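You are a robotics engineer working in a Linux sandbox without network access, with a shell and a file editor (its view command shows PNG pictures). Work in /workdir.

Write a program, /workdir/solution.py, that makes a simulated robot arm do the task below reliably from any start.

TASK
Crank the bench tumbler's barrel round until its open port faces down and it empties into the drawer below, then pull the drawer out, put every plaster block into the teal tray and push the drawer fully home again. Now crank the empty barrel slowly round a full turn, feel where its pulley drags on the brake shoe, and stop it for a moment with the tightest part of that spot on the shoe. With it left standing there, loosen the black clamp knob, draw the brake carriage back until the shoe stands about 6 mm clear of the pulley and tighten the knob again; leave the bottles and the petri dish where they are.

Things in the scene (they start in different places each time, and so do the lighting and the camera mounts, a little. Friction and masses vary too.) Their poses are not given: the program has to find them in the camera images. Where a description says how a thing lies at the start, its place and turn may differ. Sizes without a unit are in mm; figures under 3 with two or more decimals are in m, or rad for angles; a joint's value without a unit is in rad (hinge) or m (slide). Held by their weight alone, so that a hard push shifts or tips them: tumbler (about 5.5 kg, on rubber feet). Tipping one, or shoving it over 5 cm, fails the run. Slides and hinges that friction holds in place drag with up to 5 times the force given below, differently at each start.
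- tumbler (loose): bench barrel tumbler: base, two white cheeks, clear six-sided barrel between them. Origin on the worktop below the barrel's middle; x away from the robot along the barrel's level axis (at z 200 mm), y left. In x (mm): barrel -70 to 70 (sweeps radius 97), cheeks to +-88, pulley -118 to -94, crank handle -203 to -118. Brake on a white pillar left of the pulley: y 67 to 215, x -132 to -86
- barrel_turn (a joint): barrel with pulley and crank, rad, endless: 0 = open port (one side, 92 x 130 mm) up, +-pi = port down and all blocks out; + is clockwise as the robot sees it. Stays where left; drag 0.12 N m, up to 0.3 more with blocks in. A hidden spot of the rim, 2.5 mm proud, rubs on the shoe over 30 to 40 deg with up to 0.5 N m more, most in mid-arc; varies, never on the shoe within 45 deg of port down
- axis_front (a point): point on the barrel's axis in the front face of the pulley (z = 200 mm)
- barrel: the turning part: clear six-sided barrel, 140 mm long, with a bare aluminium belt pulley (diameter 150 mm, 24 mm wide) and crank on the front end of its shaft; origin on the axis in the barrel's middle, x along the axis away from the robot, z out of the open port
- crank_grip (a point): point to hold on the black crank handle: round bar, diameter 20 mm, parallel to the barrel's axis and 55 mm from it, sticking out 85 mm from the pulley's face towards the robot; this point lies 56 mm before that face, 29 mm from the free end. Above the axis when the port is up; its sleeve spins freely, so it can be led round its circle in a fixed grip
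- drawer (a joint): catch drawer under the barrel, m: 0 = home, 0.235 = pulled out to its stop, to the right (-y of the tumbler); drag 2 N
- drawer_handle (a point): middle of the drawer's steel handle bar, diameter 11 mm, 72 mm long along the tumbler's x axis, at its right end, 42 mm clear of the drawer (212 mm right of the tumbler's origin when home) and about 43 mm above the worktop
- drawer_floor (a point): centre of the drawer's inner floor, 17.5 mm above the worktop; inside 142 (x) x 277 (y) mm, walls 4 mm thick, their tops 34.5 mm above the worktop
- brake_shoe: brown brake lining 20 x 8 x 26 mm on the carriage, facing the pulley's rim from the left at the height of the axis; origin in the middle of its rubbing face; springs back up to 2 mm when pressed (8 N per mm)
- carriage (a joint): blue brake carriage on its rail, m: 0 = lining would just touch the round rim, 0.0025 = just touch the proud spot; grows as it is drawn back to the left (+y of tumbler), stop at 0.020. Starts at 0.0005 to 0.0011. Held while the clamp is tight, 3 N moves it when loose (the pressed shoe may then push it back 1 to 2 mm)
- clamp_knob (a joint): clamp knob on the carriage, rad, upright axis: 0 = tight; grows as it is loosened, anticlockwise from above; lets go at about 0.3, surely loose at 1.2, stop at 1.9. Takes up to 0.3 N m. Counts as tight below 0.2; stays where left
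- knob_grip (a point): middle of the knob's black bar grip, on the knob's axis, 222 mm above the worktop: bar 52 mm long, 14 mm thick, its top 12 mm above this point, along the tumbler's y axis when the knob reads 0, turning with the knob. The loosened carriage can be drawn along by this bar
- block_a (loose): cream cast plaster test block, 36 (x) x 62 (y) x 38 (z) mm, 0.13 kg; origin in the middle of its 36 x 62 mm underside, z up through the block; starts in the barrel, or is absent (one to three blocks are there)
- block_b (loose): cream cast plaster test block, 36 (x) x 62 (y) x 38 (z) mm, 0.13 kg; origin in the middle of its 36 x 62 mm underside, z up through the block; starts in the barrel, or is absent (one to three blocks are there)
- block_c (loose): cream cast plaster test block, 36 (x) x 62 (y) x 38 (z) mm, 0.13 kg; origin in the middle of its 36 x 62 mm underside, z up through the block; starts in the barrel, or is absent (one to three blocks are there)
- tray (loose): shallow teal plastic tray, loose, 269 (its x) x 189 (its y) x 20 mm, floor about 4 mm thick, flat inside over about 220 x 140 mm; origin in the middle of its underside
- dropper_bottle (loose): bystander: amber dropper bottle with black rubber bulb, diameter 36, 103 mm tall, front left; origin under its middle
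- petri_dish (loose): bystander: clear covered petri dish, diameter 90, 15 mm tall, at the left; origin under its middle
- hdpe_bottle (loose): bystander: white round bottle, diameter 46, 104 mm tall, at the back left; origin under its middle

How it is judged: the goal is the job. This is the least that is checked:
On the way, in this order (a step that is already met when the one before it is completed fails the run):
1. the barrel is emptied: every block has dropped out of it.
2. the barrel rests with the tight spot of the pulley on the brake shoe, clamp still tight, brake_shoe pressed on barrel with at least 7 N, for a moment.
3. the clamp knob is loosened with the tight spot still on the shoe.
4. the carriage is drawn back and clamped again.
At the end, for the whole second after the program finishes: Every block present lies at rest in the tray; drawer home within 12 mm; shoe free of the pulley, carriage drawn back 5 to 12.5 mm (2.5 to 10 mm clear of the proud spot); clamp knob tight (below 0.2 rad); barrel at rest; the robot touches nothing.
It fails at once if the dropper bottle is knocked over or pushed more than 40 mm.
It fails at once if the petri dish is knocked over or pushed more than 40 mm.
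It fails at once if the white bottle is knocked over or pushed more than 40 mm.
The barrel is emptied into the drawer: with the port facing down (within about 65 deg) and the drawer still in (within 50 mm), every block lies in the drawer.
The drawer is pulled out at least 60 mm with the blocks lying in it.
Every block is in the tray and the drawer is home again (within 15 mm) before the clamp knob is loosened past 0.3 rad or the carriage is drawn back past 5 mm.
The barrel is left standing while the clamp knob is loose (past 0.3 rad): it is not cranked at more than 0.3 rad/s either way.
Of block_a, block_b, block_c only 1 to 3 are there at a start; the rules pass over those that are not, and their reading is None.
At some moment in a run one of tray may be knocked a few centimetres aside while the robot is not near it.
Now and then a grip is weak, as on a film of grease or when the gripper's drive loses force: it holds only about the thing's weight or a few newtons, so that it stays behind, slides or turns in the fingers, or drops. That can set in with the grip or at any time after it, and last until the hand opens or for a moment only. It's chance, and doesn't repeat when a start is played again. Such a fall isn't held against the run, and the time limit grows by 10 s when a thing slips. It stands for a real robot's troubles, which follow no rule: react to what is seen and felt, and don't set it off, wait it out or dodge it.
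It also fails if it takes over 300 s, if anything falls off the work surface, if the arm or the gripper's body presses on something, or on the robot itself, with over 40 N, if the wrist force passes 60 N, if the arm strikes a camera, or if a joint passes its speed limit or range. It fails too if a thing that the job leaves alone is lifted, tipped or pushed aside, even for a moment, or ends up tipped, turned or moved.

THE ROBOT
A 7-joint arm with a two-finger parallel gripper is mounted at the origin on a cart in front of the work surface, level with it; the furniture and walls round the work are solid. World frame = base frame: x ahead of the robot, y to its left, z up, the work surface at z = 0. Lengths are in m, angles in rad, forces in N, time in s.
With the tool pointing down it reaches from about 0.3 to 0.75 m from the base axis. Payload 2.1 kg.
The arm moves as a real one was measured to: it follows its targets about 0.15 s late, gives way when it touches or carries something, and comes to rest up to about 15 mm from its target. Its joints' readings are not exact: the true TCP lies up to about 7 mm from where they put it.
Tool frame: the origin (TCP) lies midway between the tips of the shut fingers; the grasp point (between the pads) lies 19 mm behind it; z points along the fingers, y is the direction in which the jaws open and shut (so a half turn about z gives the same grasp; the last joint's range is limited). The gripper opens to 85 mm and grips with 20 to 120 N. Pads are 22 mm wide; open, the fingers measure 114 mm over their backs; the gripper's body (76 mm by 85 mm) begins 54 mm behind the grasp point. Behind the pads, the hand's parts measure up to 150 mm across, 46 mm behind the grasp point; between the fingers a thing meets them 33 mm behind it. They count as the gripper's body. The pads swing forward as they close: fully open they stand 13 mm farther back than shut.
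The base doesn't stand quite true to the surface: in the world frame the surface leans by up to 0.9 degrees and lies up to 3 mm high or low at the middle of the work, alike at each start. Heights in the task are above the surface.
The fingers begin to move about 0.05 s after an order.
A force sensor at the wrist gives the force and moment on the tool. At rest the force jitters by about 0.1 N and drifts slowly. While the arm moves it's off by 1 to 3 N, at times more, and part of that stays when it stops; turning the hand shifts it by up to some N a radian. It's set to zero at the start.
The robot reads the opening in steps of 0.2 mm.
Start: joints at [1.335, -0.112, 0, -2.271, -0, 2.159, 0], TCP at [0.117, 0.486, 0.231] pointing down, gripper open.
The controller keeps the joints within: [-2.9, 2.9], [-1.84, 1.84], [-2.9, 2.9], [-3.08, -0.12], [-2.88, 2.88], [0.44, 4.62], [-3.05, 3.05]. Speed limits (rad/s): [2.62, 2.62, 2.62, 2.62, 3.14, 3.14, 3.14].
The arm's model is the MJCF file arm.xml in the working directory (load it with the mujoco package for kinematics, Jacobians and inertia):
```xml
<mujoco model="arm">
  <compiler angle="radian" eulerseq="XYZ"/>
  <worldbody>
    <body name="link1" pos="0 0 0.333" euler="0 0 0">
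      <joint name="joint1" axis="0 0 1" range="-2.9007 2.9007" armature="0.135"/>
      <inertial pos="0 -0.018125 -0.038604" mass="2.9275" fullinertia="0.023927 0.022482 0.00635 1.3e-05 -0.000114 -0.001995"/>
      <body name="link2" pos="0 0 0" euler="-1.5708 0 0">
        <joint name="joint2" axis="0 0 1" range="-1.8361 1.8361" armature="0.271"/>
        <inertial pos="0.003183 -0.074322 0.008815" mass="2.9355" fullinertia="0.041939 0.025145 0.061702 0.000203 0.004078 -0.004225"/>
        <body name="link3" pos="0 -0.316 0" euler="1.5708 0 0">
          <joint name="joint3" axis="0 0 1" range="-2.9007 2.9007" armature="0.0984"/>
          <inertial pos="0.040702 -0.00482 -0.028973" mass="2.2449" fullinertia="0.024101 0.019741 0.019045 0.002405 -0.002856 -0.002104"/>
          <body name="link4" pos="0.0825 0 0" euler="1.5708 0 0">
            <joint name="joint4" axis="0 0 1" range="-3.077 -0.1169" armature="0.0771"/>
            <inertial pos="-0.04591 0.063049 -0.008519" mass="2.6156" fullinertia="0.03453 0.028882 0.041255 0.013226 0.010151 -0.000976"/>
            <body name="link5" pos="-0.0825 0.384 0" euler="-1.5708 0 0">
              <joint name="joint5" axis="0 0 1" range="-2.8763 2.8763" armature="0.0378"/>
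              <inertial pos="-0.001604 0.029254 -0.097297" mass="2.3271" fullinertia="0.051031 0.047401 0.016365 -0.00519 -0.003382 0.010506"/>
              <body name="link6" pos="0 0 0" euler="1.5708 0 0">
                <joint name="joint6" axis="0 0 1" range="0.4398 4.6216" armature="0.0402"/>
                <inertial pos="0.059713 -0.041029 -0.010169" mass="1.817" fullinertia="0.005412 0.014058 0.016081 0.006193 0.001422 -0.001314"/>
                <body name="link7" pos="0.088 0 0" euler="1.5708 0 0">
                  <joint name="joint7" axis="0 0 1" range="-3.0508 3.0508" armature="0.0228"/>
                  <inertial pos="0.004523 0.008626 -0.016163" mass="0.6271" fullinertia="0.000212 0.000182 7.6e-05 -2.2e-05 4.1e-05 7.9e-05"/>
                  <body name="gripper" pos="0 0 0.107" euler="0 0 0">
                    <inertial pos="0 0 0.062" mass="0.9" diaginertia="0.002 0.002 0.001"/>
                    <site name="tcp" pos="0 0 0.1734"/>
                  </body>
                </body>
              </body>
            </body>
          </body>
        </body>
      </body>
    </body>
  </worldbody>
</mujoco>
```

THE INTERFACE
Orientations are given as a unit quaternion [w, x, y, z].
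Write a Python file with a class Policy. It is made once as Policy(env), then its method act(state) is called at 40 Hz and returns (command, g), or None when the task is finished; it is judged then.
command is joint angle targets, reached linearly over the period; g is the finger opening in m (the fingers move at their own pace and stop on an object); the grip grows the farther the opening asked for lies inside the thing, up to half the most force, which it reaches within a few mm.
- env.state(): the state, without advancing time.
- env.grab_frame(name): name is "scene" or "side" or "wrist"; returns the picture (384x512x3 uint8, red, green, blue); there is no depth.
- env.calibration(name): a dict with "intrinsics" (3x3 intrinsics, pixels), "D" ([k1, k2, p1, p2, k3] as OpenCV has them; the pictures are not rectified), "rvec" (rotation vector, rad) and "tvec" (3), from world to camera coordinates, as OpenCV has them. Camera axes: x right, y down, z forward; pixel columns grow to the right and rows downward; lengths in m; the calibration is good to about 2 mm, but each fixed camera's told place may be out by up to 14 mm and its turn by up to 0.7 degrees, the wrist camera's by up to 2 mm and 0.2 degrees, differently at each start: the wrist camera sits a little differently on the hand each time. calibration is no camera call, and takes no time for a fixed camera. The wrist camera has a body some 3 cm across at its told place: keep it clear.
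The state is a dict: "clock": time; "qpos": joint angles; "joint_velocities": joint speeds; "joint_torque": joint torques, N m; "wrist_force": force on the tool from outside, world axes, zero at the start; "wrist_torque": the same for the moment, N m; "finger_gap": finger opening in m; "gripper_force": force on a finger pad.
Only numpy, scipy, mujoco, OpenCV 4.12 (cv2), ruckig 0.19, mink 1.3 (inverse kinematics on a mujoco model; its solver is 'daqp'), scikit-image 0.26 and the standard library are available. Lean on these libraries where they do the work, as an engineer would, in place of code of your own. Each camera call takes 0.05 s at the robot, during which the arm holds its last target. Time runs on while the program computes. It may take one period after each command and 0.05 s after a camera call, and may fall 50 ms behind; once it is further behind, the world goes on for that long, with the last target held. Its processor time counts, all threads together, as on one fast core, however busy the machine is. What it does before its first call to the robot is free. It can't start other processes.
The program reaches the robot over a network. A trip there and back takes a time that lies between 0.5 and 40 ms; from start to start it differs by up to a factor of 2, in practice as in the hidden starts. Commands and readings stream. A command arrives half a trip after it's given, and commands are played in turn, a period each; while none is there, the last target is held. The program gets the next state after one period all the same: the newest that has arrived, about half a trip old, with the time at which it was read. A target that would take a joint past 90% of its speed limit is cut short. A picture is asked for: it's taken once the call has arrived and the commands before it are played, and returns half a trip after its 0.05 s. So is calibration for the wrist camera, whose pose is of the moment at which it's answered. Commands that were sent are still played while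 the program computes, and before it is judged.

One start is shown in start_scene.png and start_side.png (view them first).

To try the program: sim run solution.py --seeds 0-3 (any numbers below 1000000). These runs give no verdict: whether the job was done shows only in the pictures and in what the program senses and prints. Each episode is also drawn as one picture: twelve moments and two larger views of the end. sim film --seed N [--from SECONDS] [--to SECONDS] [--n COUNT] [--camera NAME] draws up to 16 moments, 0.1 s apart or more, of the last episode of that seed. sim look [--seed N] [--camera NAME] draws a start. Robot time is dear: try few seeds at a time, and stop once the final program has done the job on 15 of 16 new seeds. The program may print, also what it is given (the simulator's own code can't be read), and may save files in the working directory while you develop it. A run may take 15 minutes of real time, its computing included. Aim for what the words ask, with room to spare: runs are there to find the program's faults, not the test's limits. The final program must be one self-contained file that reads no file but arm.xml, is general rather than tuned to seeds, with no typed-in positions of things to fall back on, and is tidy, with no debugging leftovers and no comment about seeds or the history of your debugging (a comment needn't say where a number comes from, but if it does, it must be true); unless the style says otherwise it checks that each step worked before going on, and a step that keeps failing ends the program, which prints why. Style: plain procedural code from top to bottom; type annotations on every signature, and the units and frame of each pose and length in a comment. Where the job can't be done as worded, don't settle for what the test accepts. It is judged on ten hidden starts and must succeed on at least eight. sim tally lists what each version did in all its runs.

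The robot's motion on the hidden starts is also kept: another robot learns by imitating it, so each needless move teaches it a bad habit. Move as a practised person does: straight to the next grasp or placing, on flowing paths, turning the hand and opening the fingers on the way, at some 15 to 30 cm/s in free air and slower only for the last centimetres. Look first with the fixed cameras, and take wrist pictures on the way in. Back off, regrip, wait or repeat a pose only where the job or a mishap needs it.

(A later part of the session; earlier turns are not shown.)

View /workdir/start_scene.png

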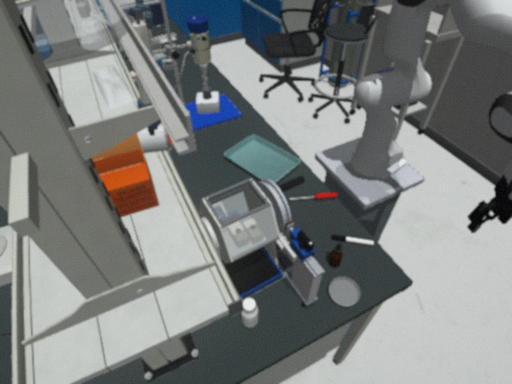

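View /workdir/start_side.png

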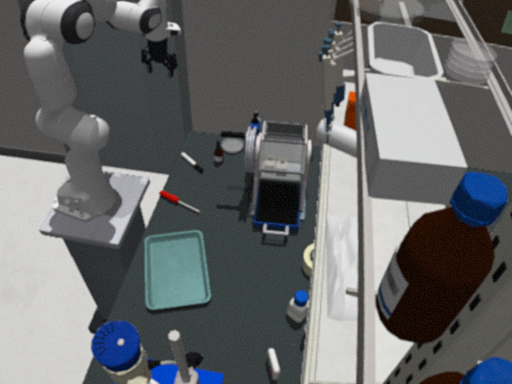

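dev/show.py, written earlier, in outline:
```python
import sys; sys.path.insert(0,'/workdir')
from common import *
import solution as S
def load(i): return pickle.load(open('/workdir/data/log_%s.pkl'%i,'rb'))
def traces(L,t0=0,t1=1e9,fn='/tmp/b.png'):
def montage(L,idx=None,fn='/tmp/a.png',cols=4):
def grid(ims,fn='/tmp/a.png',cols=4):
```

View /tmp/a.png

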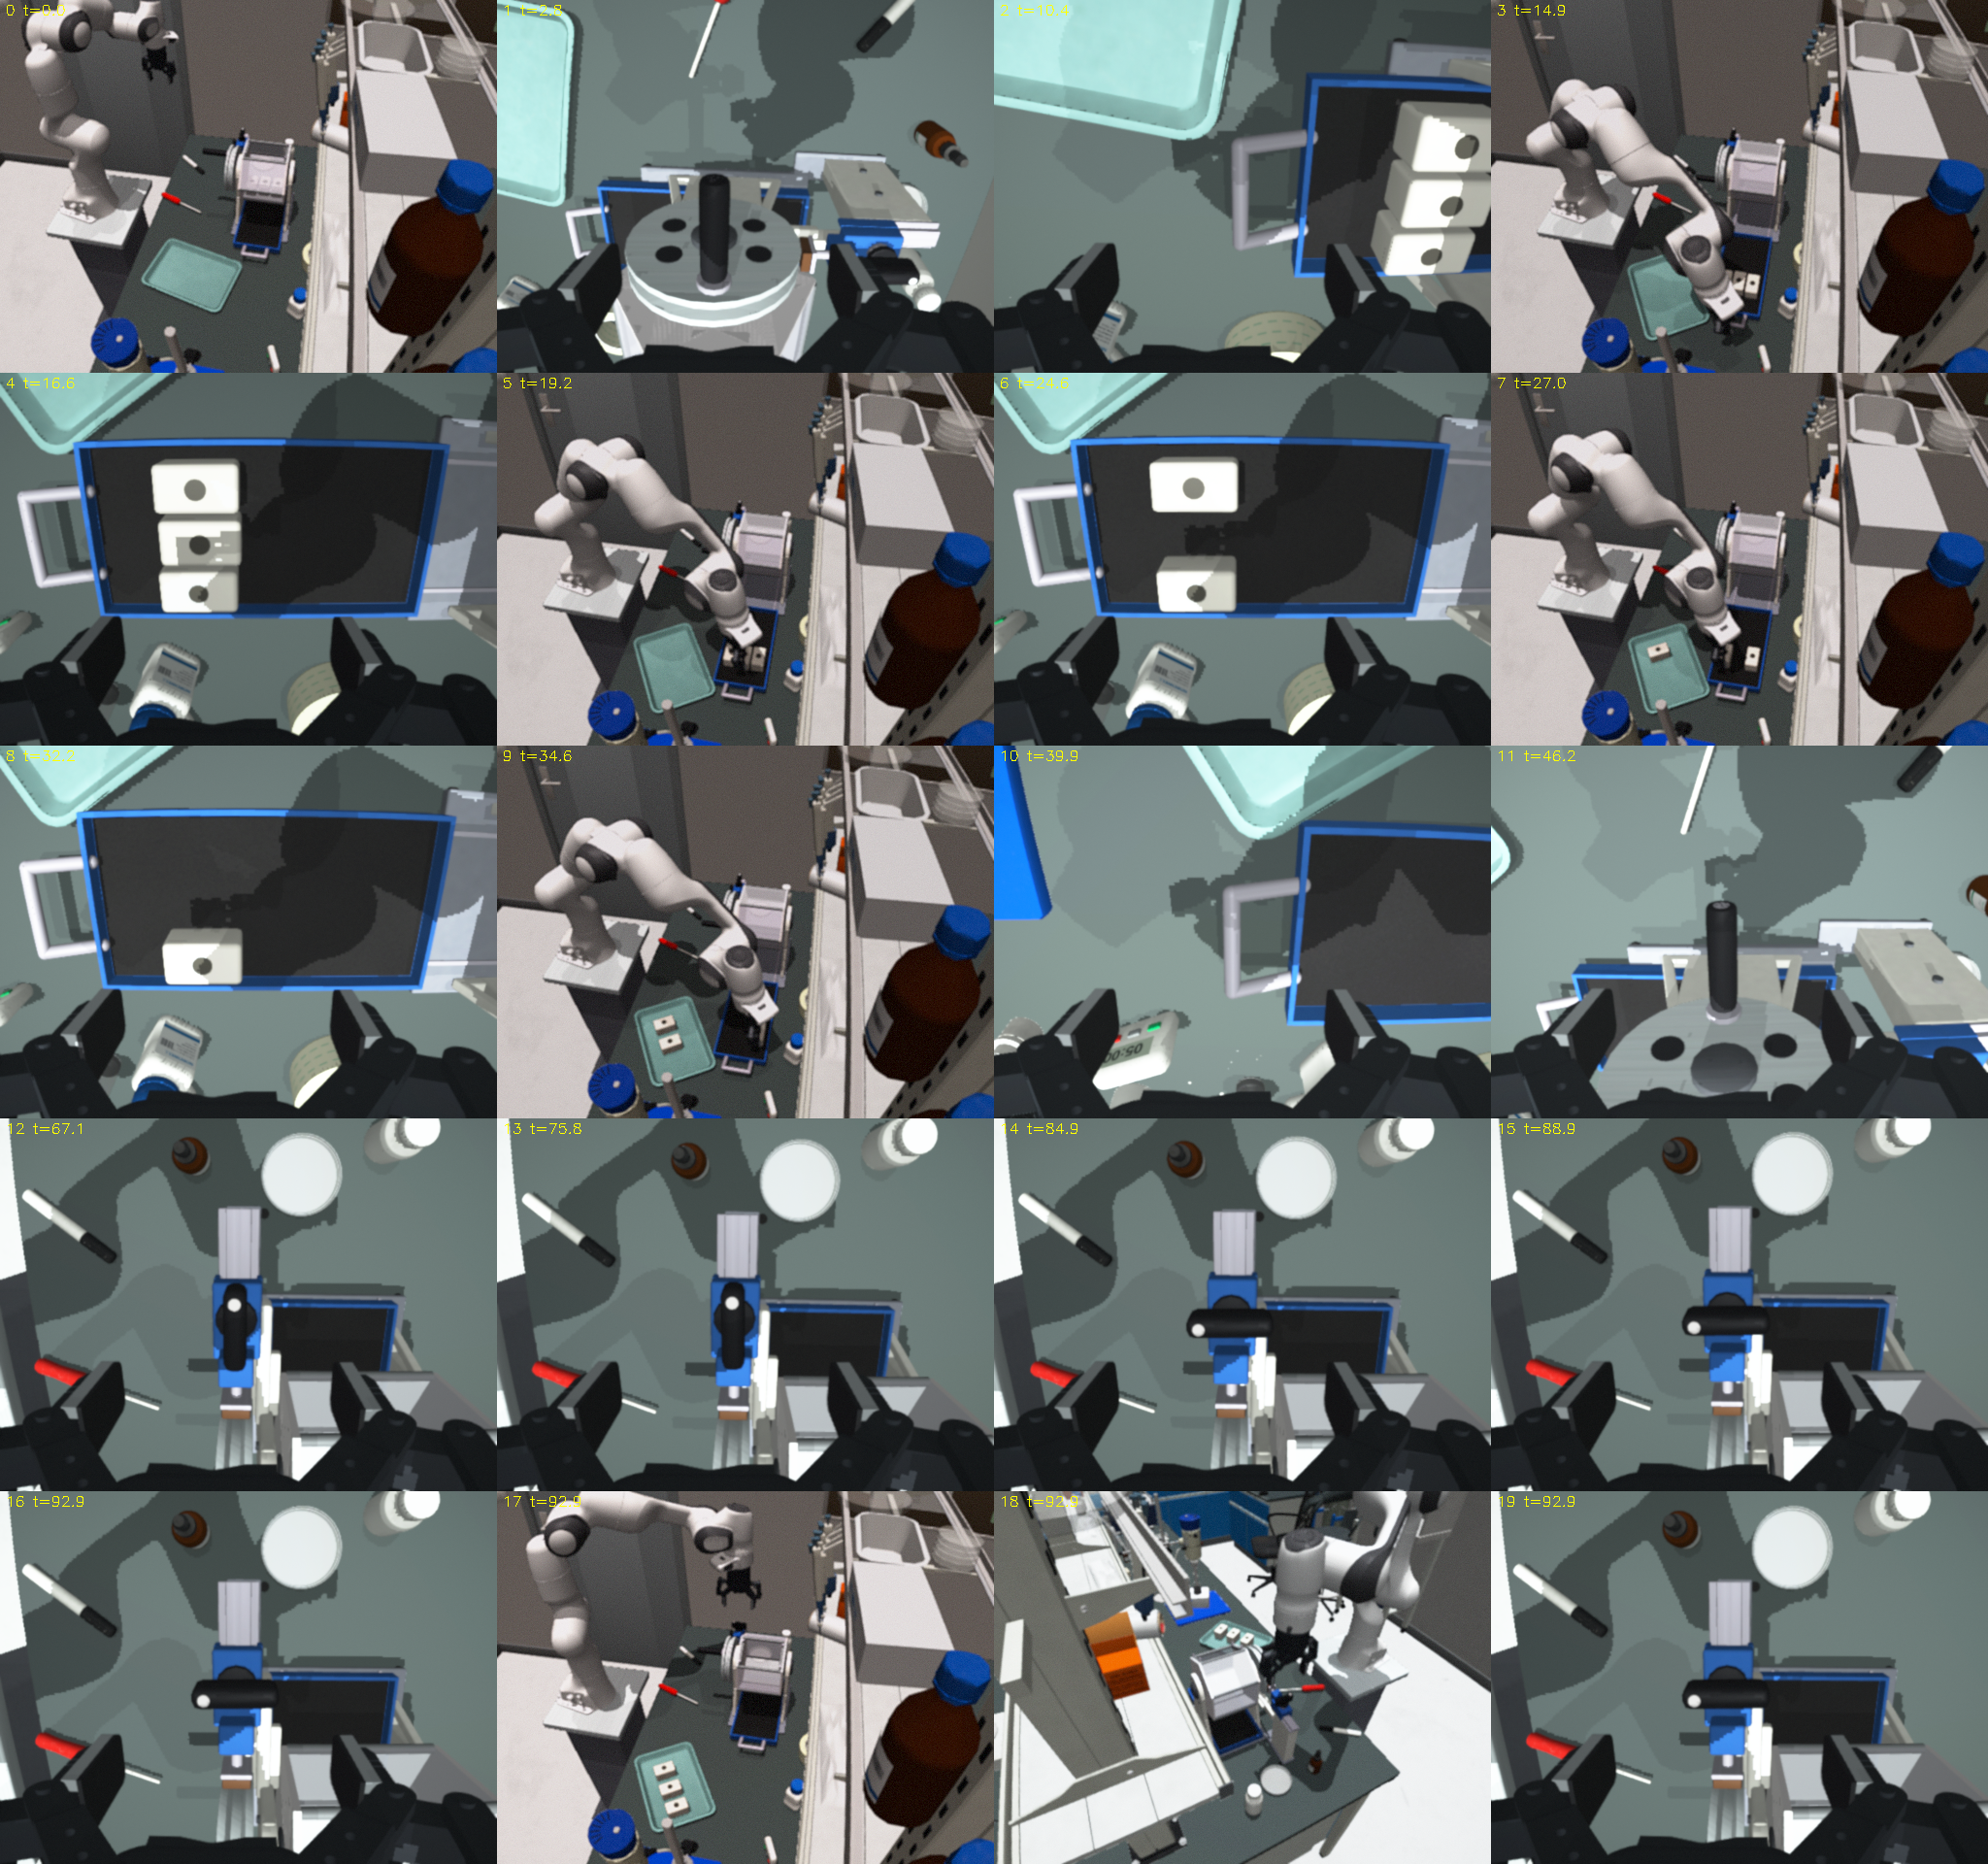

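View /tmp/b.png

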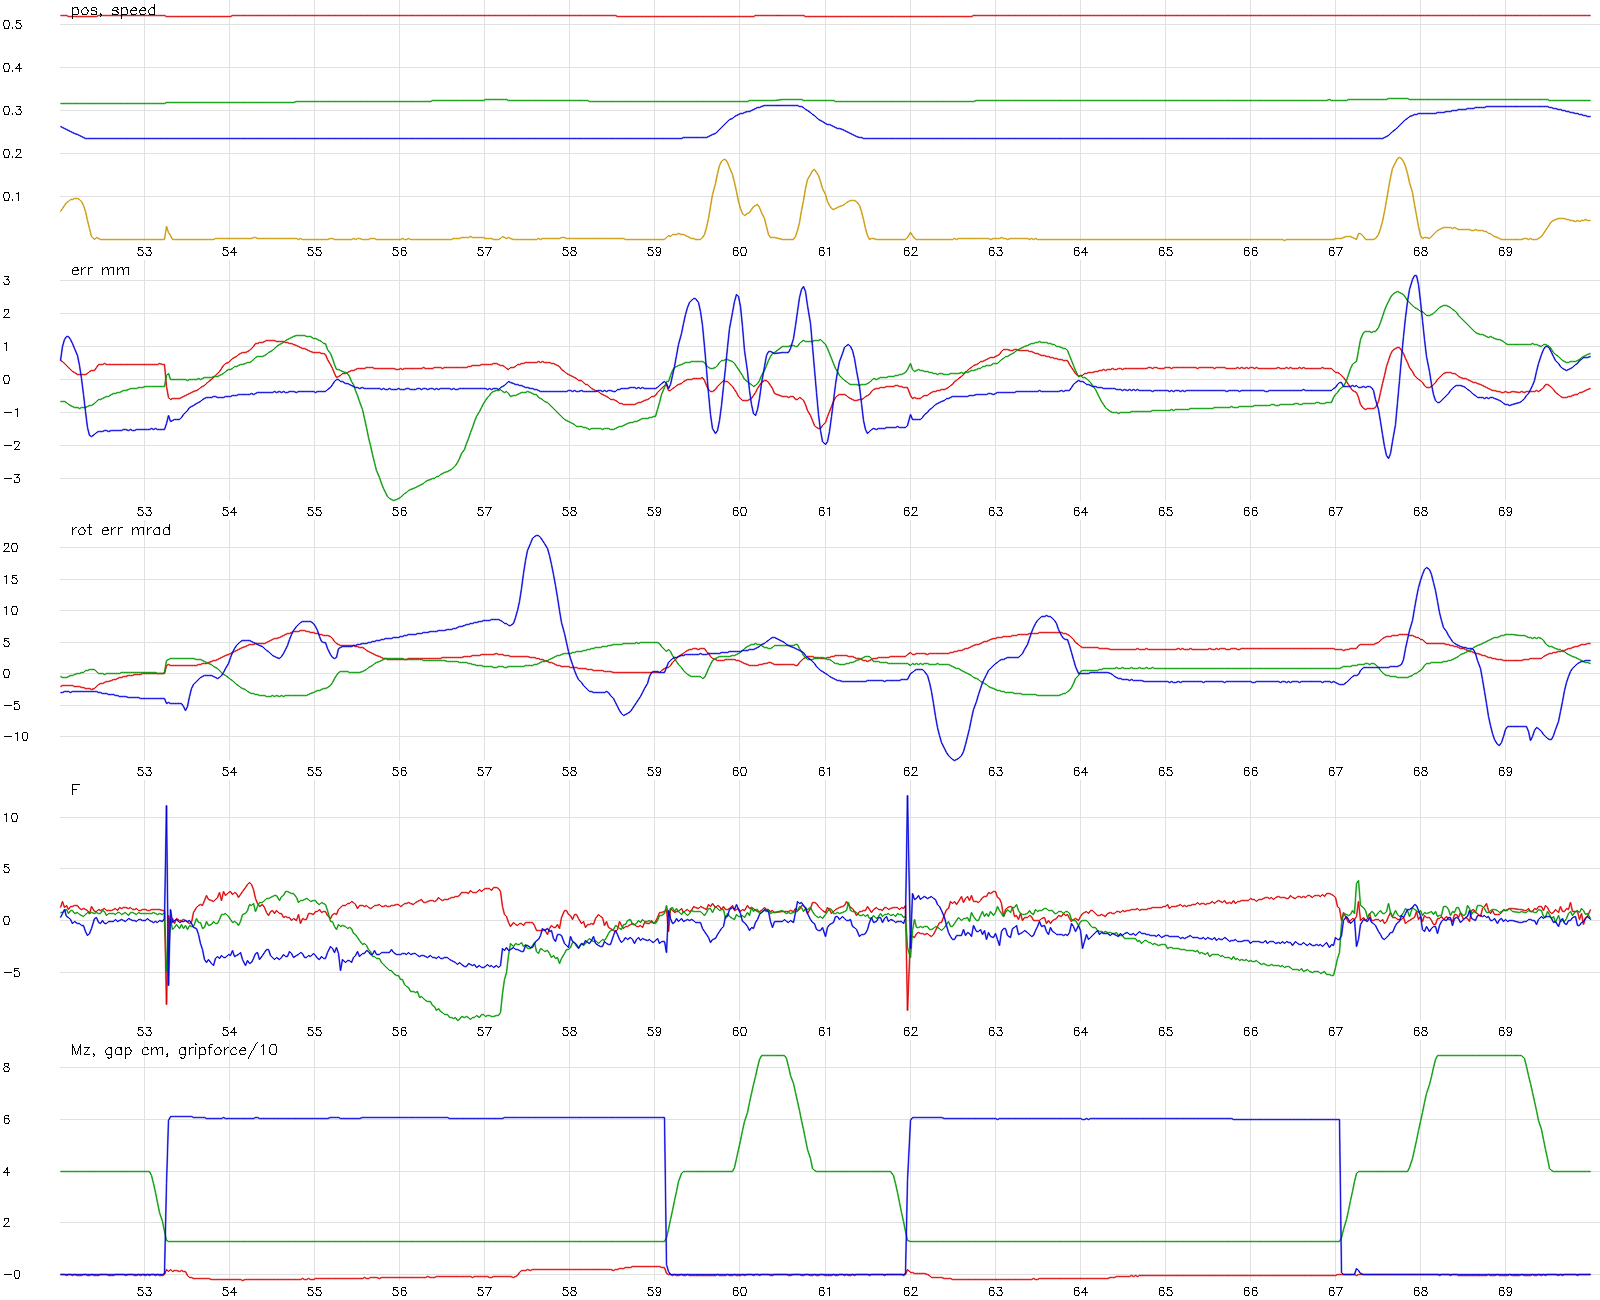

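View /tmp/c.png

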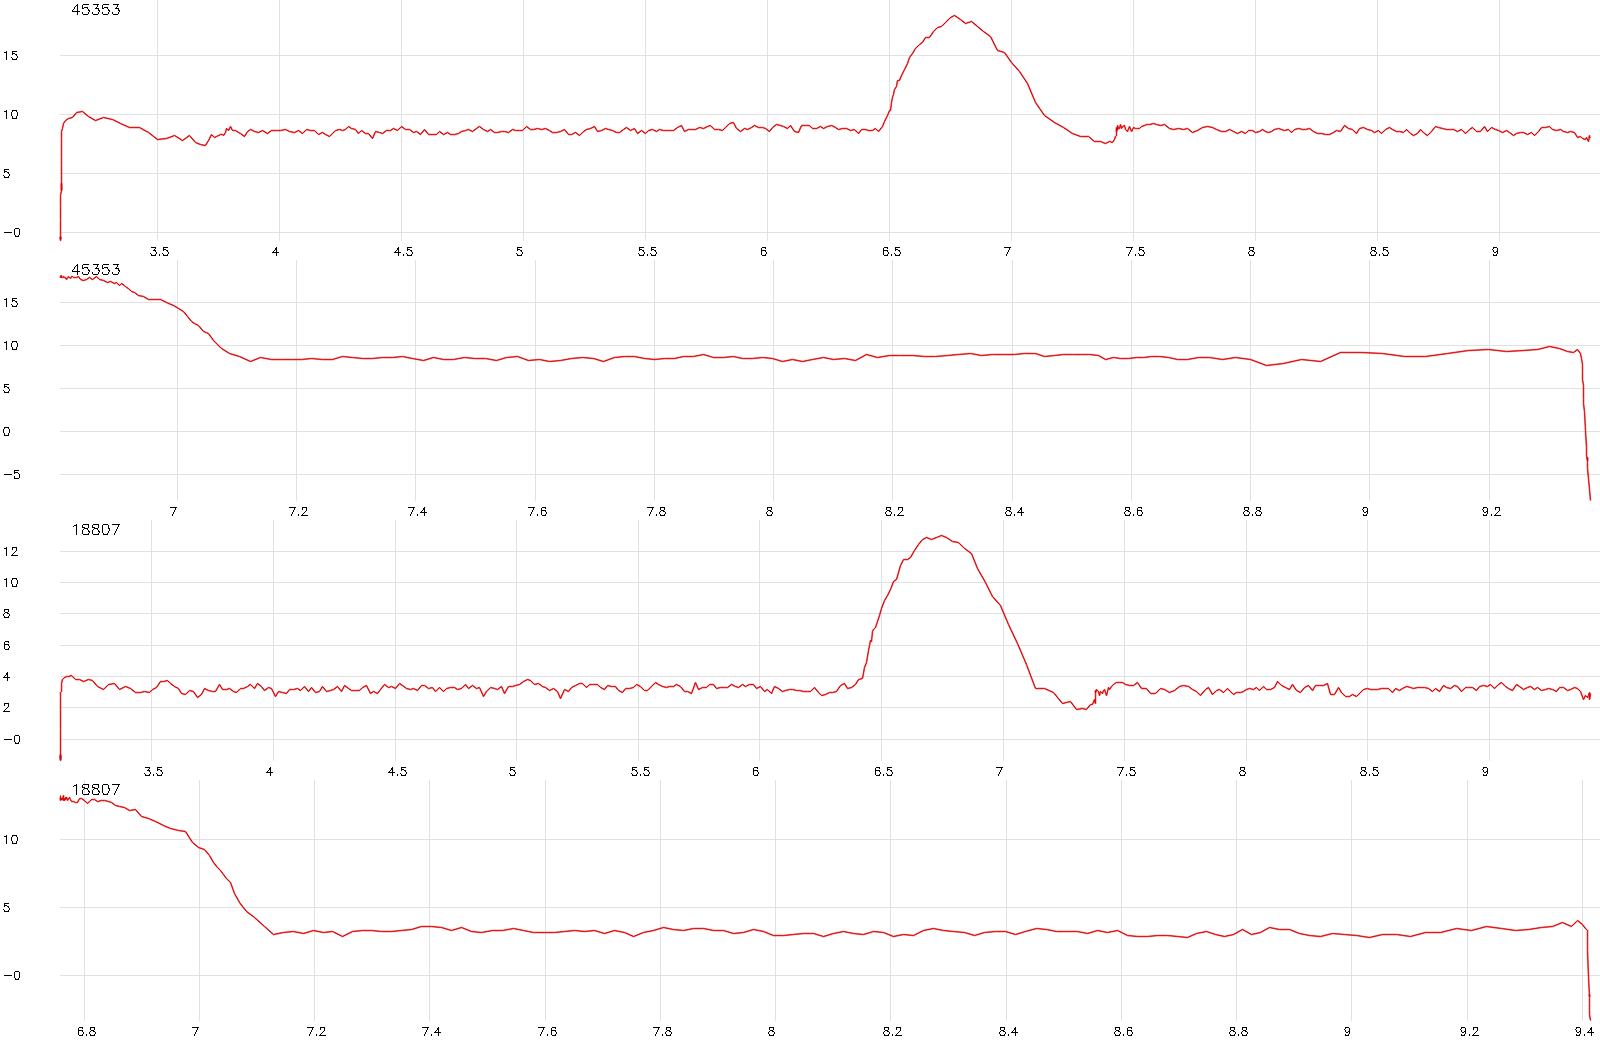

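```bash
cd /workdir/dev; cat > fitarm2.py <<'E'
from show import *
from scipy.signal import savgol_filter
import sys
rows=[]
for i in sys.argv[1:]:
  T=load(i)['ticks']; t=np.array([x[0]['clock'] for x in T]); q=np.array([x[0]['qpos'] for x in T]); v=np.array([x[0]['joint_velocities'] for x in T]); c=np.array([x[1][0] for x in T]); gf=np.array([x[0]['gripper_force'] for x in T])
  a=savgol_filter(v,7,2,deriv=1,delta=.025,axis=0); ok=np.array([k>8 and k<len(T)-8 and gf[k-6:k+6].max()<1 and abs(t[k+4]-t[k-6]-.25)<.02 for k in range(len(T))])
  Js=[];Ms=[]
  for qi,vi,ai in zip(q,v,a):
    d.qpos[:]=qi; d.qvel[:]=0; mujoco.mj_forward(m,d); g=d.qfrc_bias.copy(); d.qvel[:]=vi; r=np.zeros(7); mujoco.mj_forward(m,d); d.qacc[:]=ai; mujoco.mj_rne(m,d,1,r)
    jp=np.zeros((3,7));jr=np.zeros((3,7)); mujoco.mj_jacBody(m,d,jp,jr,m.body('gripper').id); Js.append(np.r_[jp,jr]); Ms.append(r-g+m.dof_armature*ai)
  J=np.array(Js);M=np.array(Ms)
  K=np.diag(S.JOINT_SPRING)+np.einsum('nai,a,naj->nij',J,S.FLANGE_SPRING,J); Dm=np.diag(S.JOINT_DAMPER)+np.einsum('nai,a,naj->nij',J,S.FLANGE_DAMPER,J)
  for L in (3.5,3.75,4,4.25,4.5):
    cl=np.array([np.interp(np.arange(len(t))-L,np.arange(len(t)),c[:,j]) for j in range(7)]).T
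    tau=np.einsum('nij,nj->ni',K,cl-q)-np.einsum('nij,nj->ni',Dm,v)-M; res=[]
    for j in range(7):
        k=ok&(np.abs(v[:,j])>.02); A=np.c_[np.sign(v[k,j]),v[k,j],np.ones(k.sum()),J[k,2,j],M[k,j]]; x=np.linalg.solve(A.T@A+np.diag([0,0,0,1e-3,0]),A.T@tau[k,j]); res.append(np.r_[k.sum(),x,np.std(A@x-tau[k,j])])
    res=np.array(res); print(i,L,res[:,-1])
    if L in(4,4.25): print(res)
E
python fitarm2.py 18807 45353; python -c "
from show import *
L=load('18807'); traces(L,14,33); traces(L,82,93,'/tmp/c.png')
for i in ('18807','45353'):
  L=load(i); T=L['ticks']; t=np.array([x[0]['clock'] for x in T]); P=np.array([x[3] for x in T])
  last=None
  for c in L['calls']:
    if c[0]=='fit_crank': last=c[3][0]
    if c[0]=='lead' and c[2][3]==35:
      p=S.to_body(last,P[(t>c[5])&(t<c[5]+c[4])][:,:3]); r=np.hypot(p[:,1],p[:,2]-.2)-.055; print(r.min(),r.max(),(p[:,0]+.174).min(),(p[:,0]+.174).max())
  q=np.array([x[0]['qpos'] for x in T]); print(q.min(0),q.max(0))
"
```

View /tmp/b.png

View /tmp/c.png

```text
-0.004399051951133319 0.0011956070770314867 -0.0006705859980757067 0.0004893208732829335
-0.0016581747192980709 0.0029627411054139047 -0.00044615565843522664 0.0008417848053871579
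-0.001696860577724342 0.001034379693072754 1.366834081206747e-05 0.0010208666941647626
[-0.7426 -0.7044 -0.0031 -2.7689 -0.394   1.9814 -0.7265] [ 1.335   0.701   0.0034 -1.715   0.2048  3.0183  2.0048]
-0.004348626531649281 0.0006299487096652415 -0.0009929794676317993 0.00027370120830136346
-0.0014907132498673537 0.0024421812564920445 -0.00022954718229825644 0.0011674373203467703
-0.0016946513232834817 0.00040728174528508604 -5.9429138973332574e-05 0.0018185282138395986
[-0.5906 -0.5084 -0.0039 -2.7069 -0.2797  1.9194 -0.5413] [ 1.335   0.5795  0.0052 -1.7413  0.1862  2.8858  2.2049]
Traceback (most recent call last):
  File "/workdir/dev/fitarm2.py", line 18, in <module>
    k=ok&(np.abs(v[:,j])>.02); A=np.c_[np.sign(v[k,j]),v[k,j],np.ones(k.sum()),J[k,2,j],M[k,j]]; x=np.linalg.solve(A.T@A+np.diag([0,0,0,1e-3,0]),A.T@tau[k,j]); res.append(np.r_[k.sum(),x,np.std(A@x-tau[k,j])])
                                                                                                   ~~~~~~~~~~~~~~~^^^^^^^^^^^^^^^^^^^^^^^^^^^^^^^^^^^^^^^^^^^^
numpy.linalg.LinAlgError: Singular matrix
```

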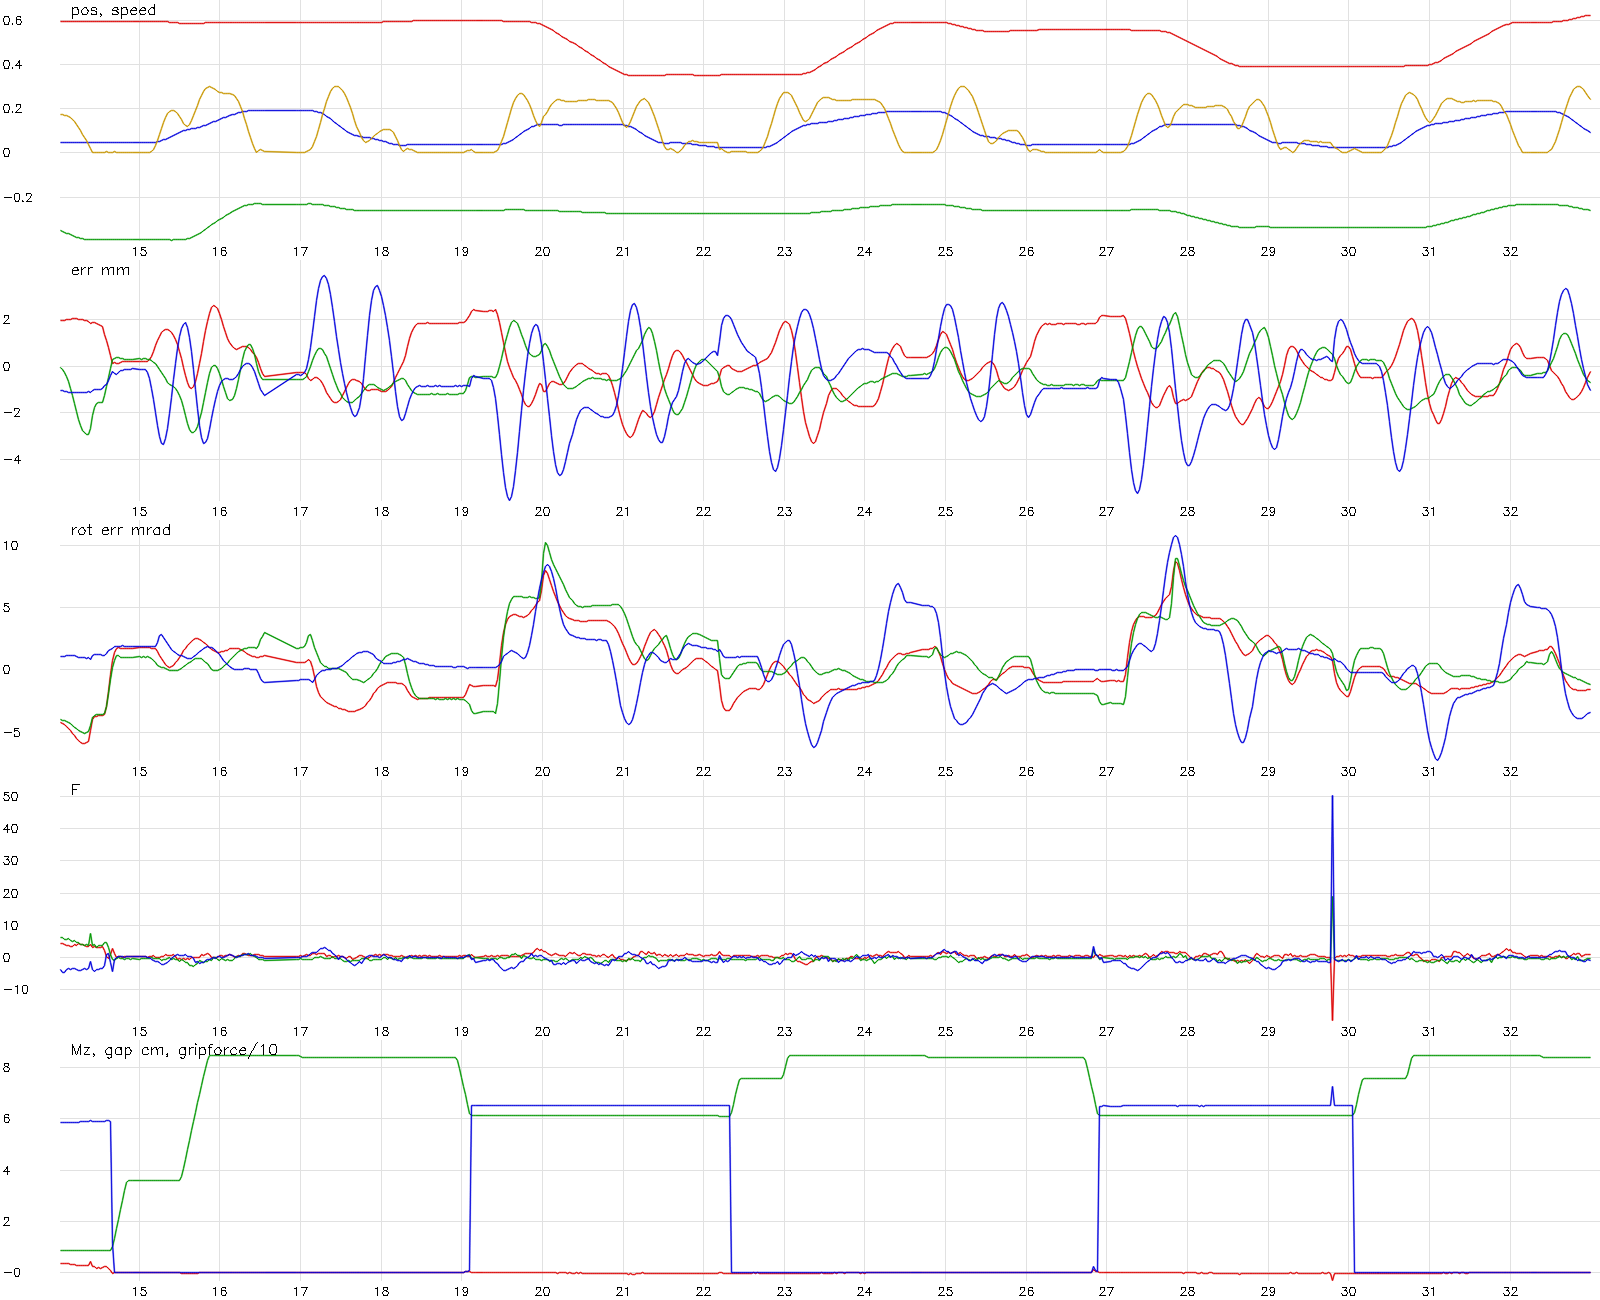

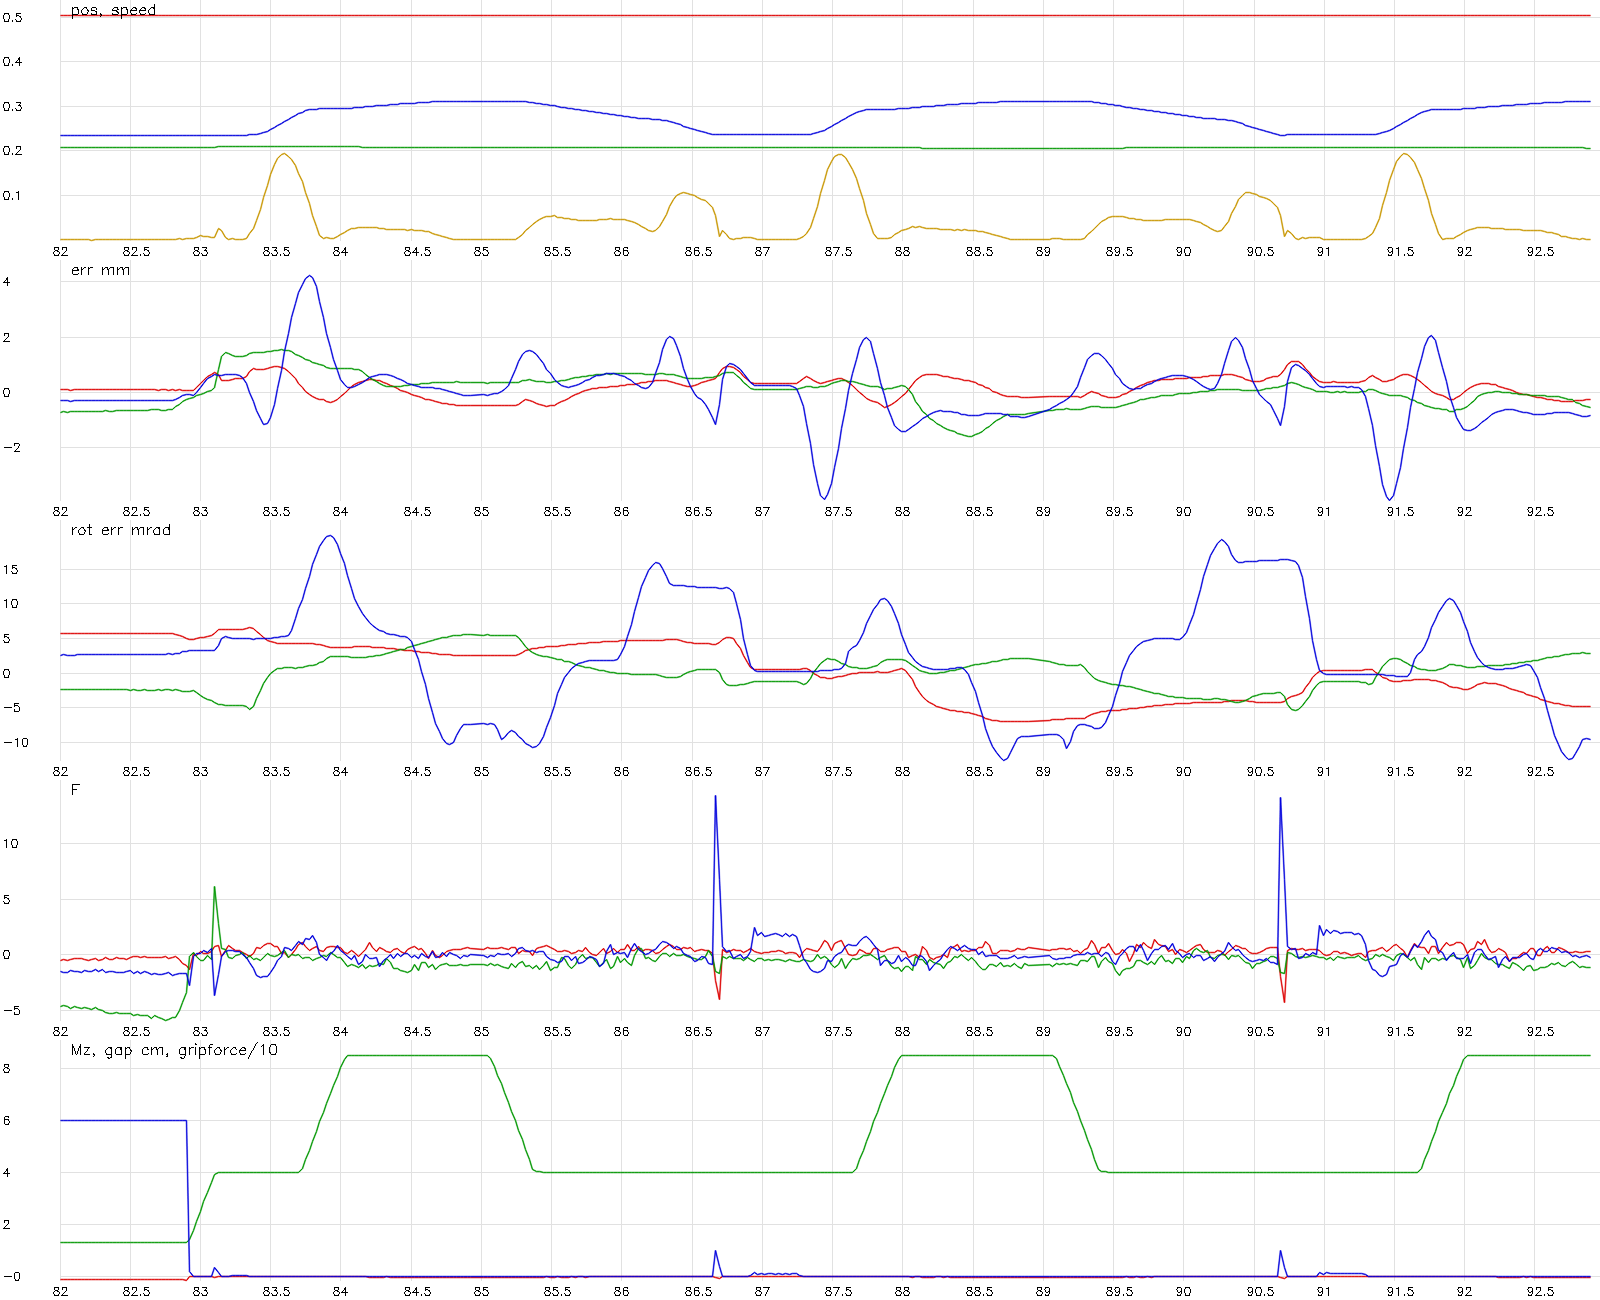

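```bash
cd /workdir/dev; sed -i 's/np.diag(\[0,0,0,1e-3,0\])/np.eye(5)*1e-3/' fitarm2.py; python fitarm2.py 18807 45353; python -c "
from show import *
for i in ('18807','45353'):
  L=load(i); T=L['ticks']; g=np.array([x[0]['gripper_force'] for x in T]); gap=np.array([x[0]['finger_gap'] for x in T])
  for k in np.flatnonzero((g[:-1]>30)&(g[1:]<30)&(gap[:-1]>.05)): print(i,T[k][0]['clock'],T[k][3],T[k][2][2])
"
```

```text
18807 3.5 [0.3602 0.5661 0.0007 0.4114 0.1004 0.094  0.0711]
18807 3.75 [0.2531 0.4171 0.0007 0.2608 0.072  0.0763 0.0429]
18807 4 [0.1698 0.3085 0.0007 0.1436 0.0512 0.0668 0.0197]
[[ 664.        0.8732    1.1954    0.2087    0.        0.1138    0.1698]
 [1083.        1.1993    0.8676   -0.13      2.701     0.1149    0.3085]
 [   2.        0.1827    0.0059    0.1827   -0.       -0.0253    0.0007]
 [1112.        0.9557    0.4615   -0.2315    2.4728    0.1438    0.1436]
 [ 654.        0.7857    0.2868    0.071     6.8069    0.3444    0.0512]
 [1134.        0.9162   -0.0317    0.2321   -1.0287    0.0127    0.0668]
 [ 893.        0.4933    0.0378    0.0577    0.        1.1896    0.0197]]
18807 4.25 [0.1477 0.26   0.0007 0.1563 0.0478 0.068  0.0221]
[[ 664.        0.8196    0.2322    0.1834    0.        0.0477    0.1477]
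 [1083.        1.0394    0.6169    0.0217    2.8962    0.0652    0.26  ]
 [   2.        0.1825    0.0059    0.1825   -0.       -0.0165    0.0007]
 [1112.        0.9552   -0.0759   -0.5733    3.2205    0.0848    0.1563]
 [ 654.        0.7843    0.1709    0.0754    4.7765    0.1553    0.0478]
 [1134.        0.9172   -0.0347    0.2751   -1.5127    0.0458    0.068 ]
 [ 893.        0.5014   -0.1166    0.0545   -0.        0.5003    0.0221]]
18807 4.5 [0.2097 0.3231 0.0006 0.2869 0.0659 0.0807 0.0477]
45353 3.5 [0.3369 0.5007    nan 0.3841 0.1184 0.1014 0.0712]
45353 3.75 [0.2403 0.3758    nan 0.2536 0.0912 0.0873 0.0432]
45353 4 [0.1585 0.2861    nan 0.1549 0.0671 0.08   0.0208]
[[482.       0.8996   1.129    0.0999   0.       0.1214   0.1585]
 [776.       1.2489   0.7706  -0.0609   2.8476   0.1196   0.2861]
 [  0.       0.       0.       0.       0.       0.          nan]
 [890.       0.9781   0.3607  -0.4912   3.0823   0.1606   0.1549]
 [441.       0.821    0.1089   0.1216   5.059    0.4278   0.0671]
 [914.       0.9126  -0.0144   0.4404  -3.0863   0.0057   0.08  ]
 [685.       0.4925   0.0382   0.0589   0.       1.1882   0.0208]]
45353 4.25 [0.1163 0.236     nan 0.1536 0.0499 0.0806 0.0219]
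[[482.       0.88     0.01     0.0945   0.       0.051    0.1163]
 [776.       1.0667   0.5571   0.0242   2.9268   0.0714   0.236 ]
 [  0.       0.       0.       0.       0.       0.          nan]
 [890.       0.9563  -0.0369  -0.6325   3.3615   0.1015   0.1536]
 [441.       0.7906   0.1323   0.1147   3.6087   0.2746   0.0499]
 [914.       0.9218  -0.0593   0.4755  -3.4909   0.0246   0.0806]
 [685.       0.4997  -0.1152   0.0526  -0.       0.483    0.0219]]
45353 4.5 [0.1513 0.27      nan 0.2583 0.0487 0.0897 0.0472]
18807 22.3167 [ 0.353  -0.2747  0.0254 -0.131  -0.0791 -1.0194] 0.023227503092714107
18807 30.05 [ 0.392  -0.3356  0.0249 -0.1281 -0.0773 -1.0187] 0.024109287856214995
18807 37.8833 [ 0.4266 -0.391   0.0247 -0.1281 -0.078  -1.0193] 0.024101097826326263
45353 21.6417 [ 0.4415 -0.2898  0.0252 -0.1334 -0.0715 -1.0768] 0.022874290659782127
numpy/_core/_methods.py:222: RuntimeWarning: Degrees of freedom <= 0 for slice
  ret = _var(a, axis=axis, dtype=dtype, out=out, ddof=ddof,
numpy/_core/_methods.py:180: RuntimeWarning: invalid value encountered in divide
  arrmean = um.true_divide(arrmean, div, out=arrmean,
numpy/_core/_methods.py:214: RuntimeWarning: invalid value encountered in scalar divide
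  ret = ret.dtype.type(ret / rcount)
```

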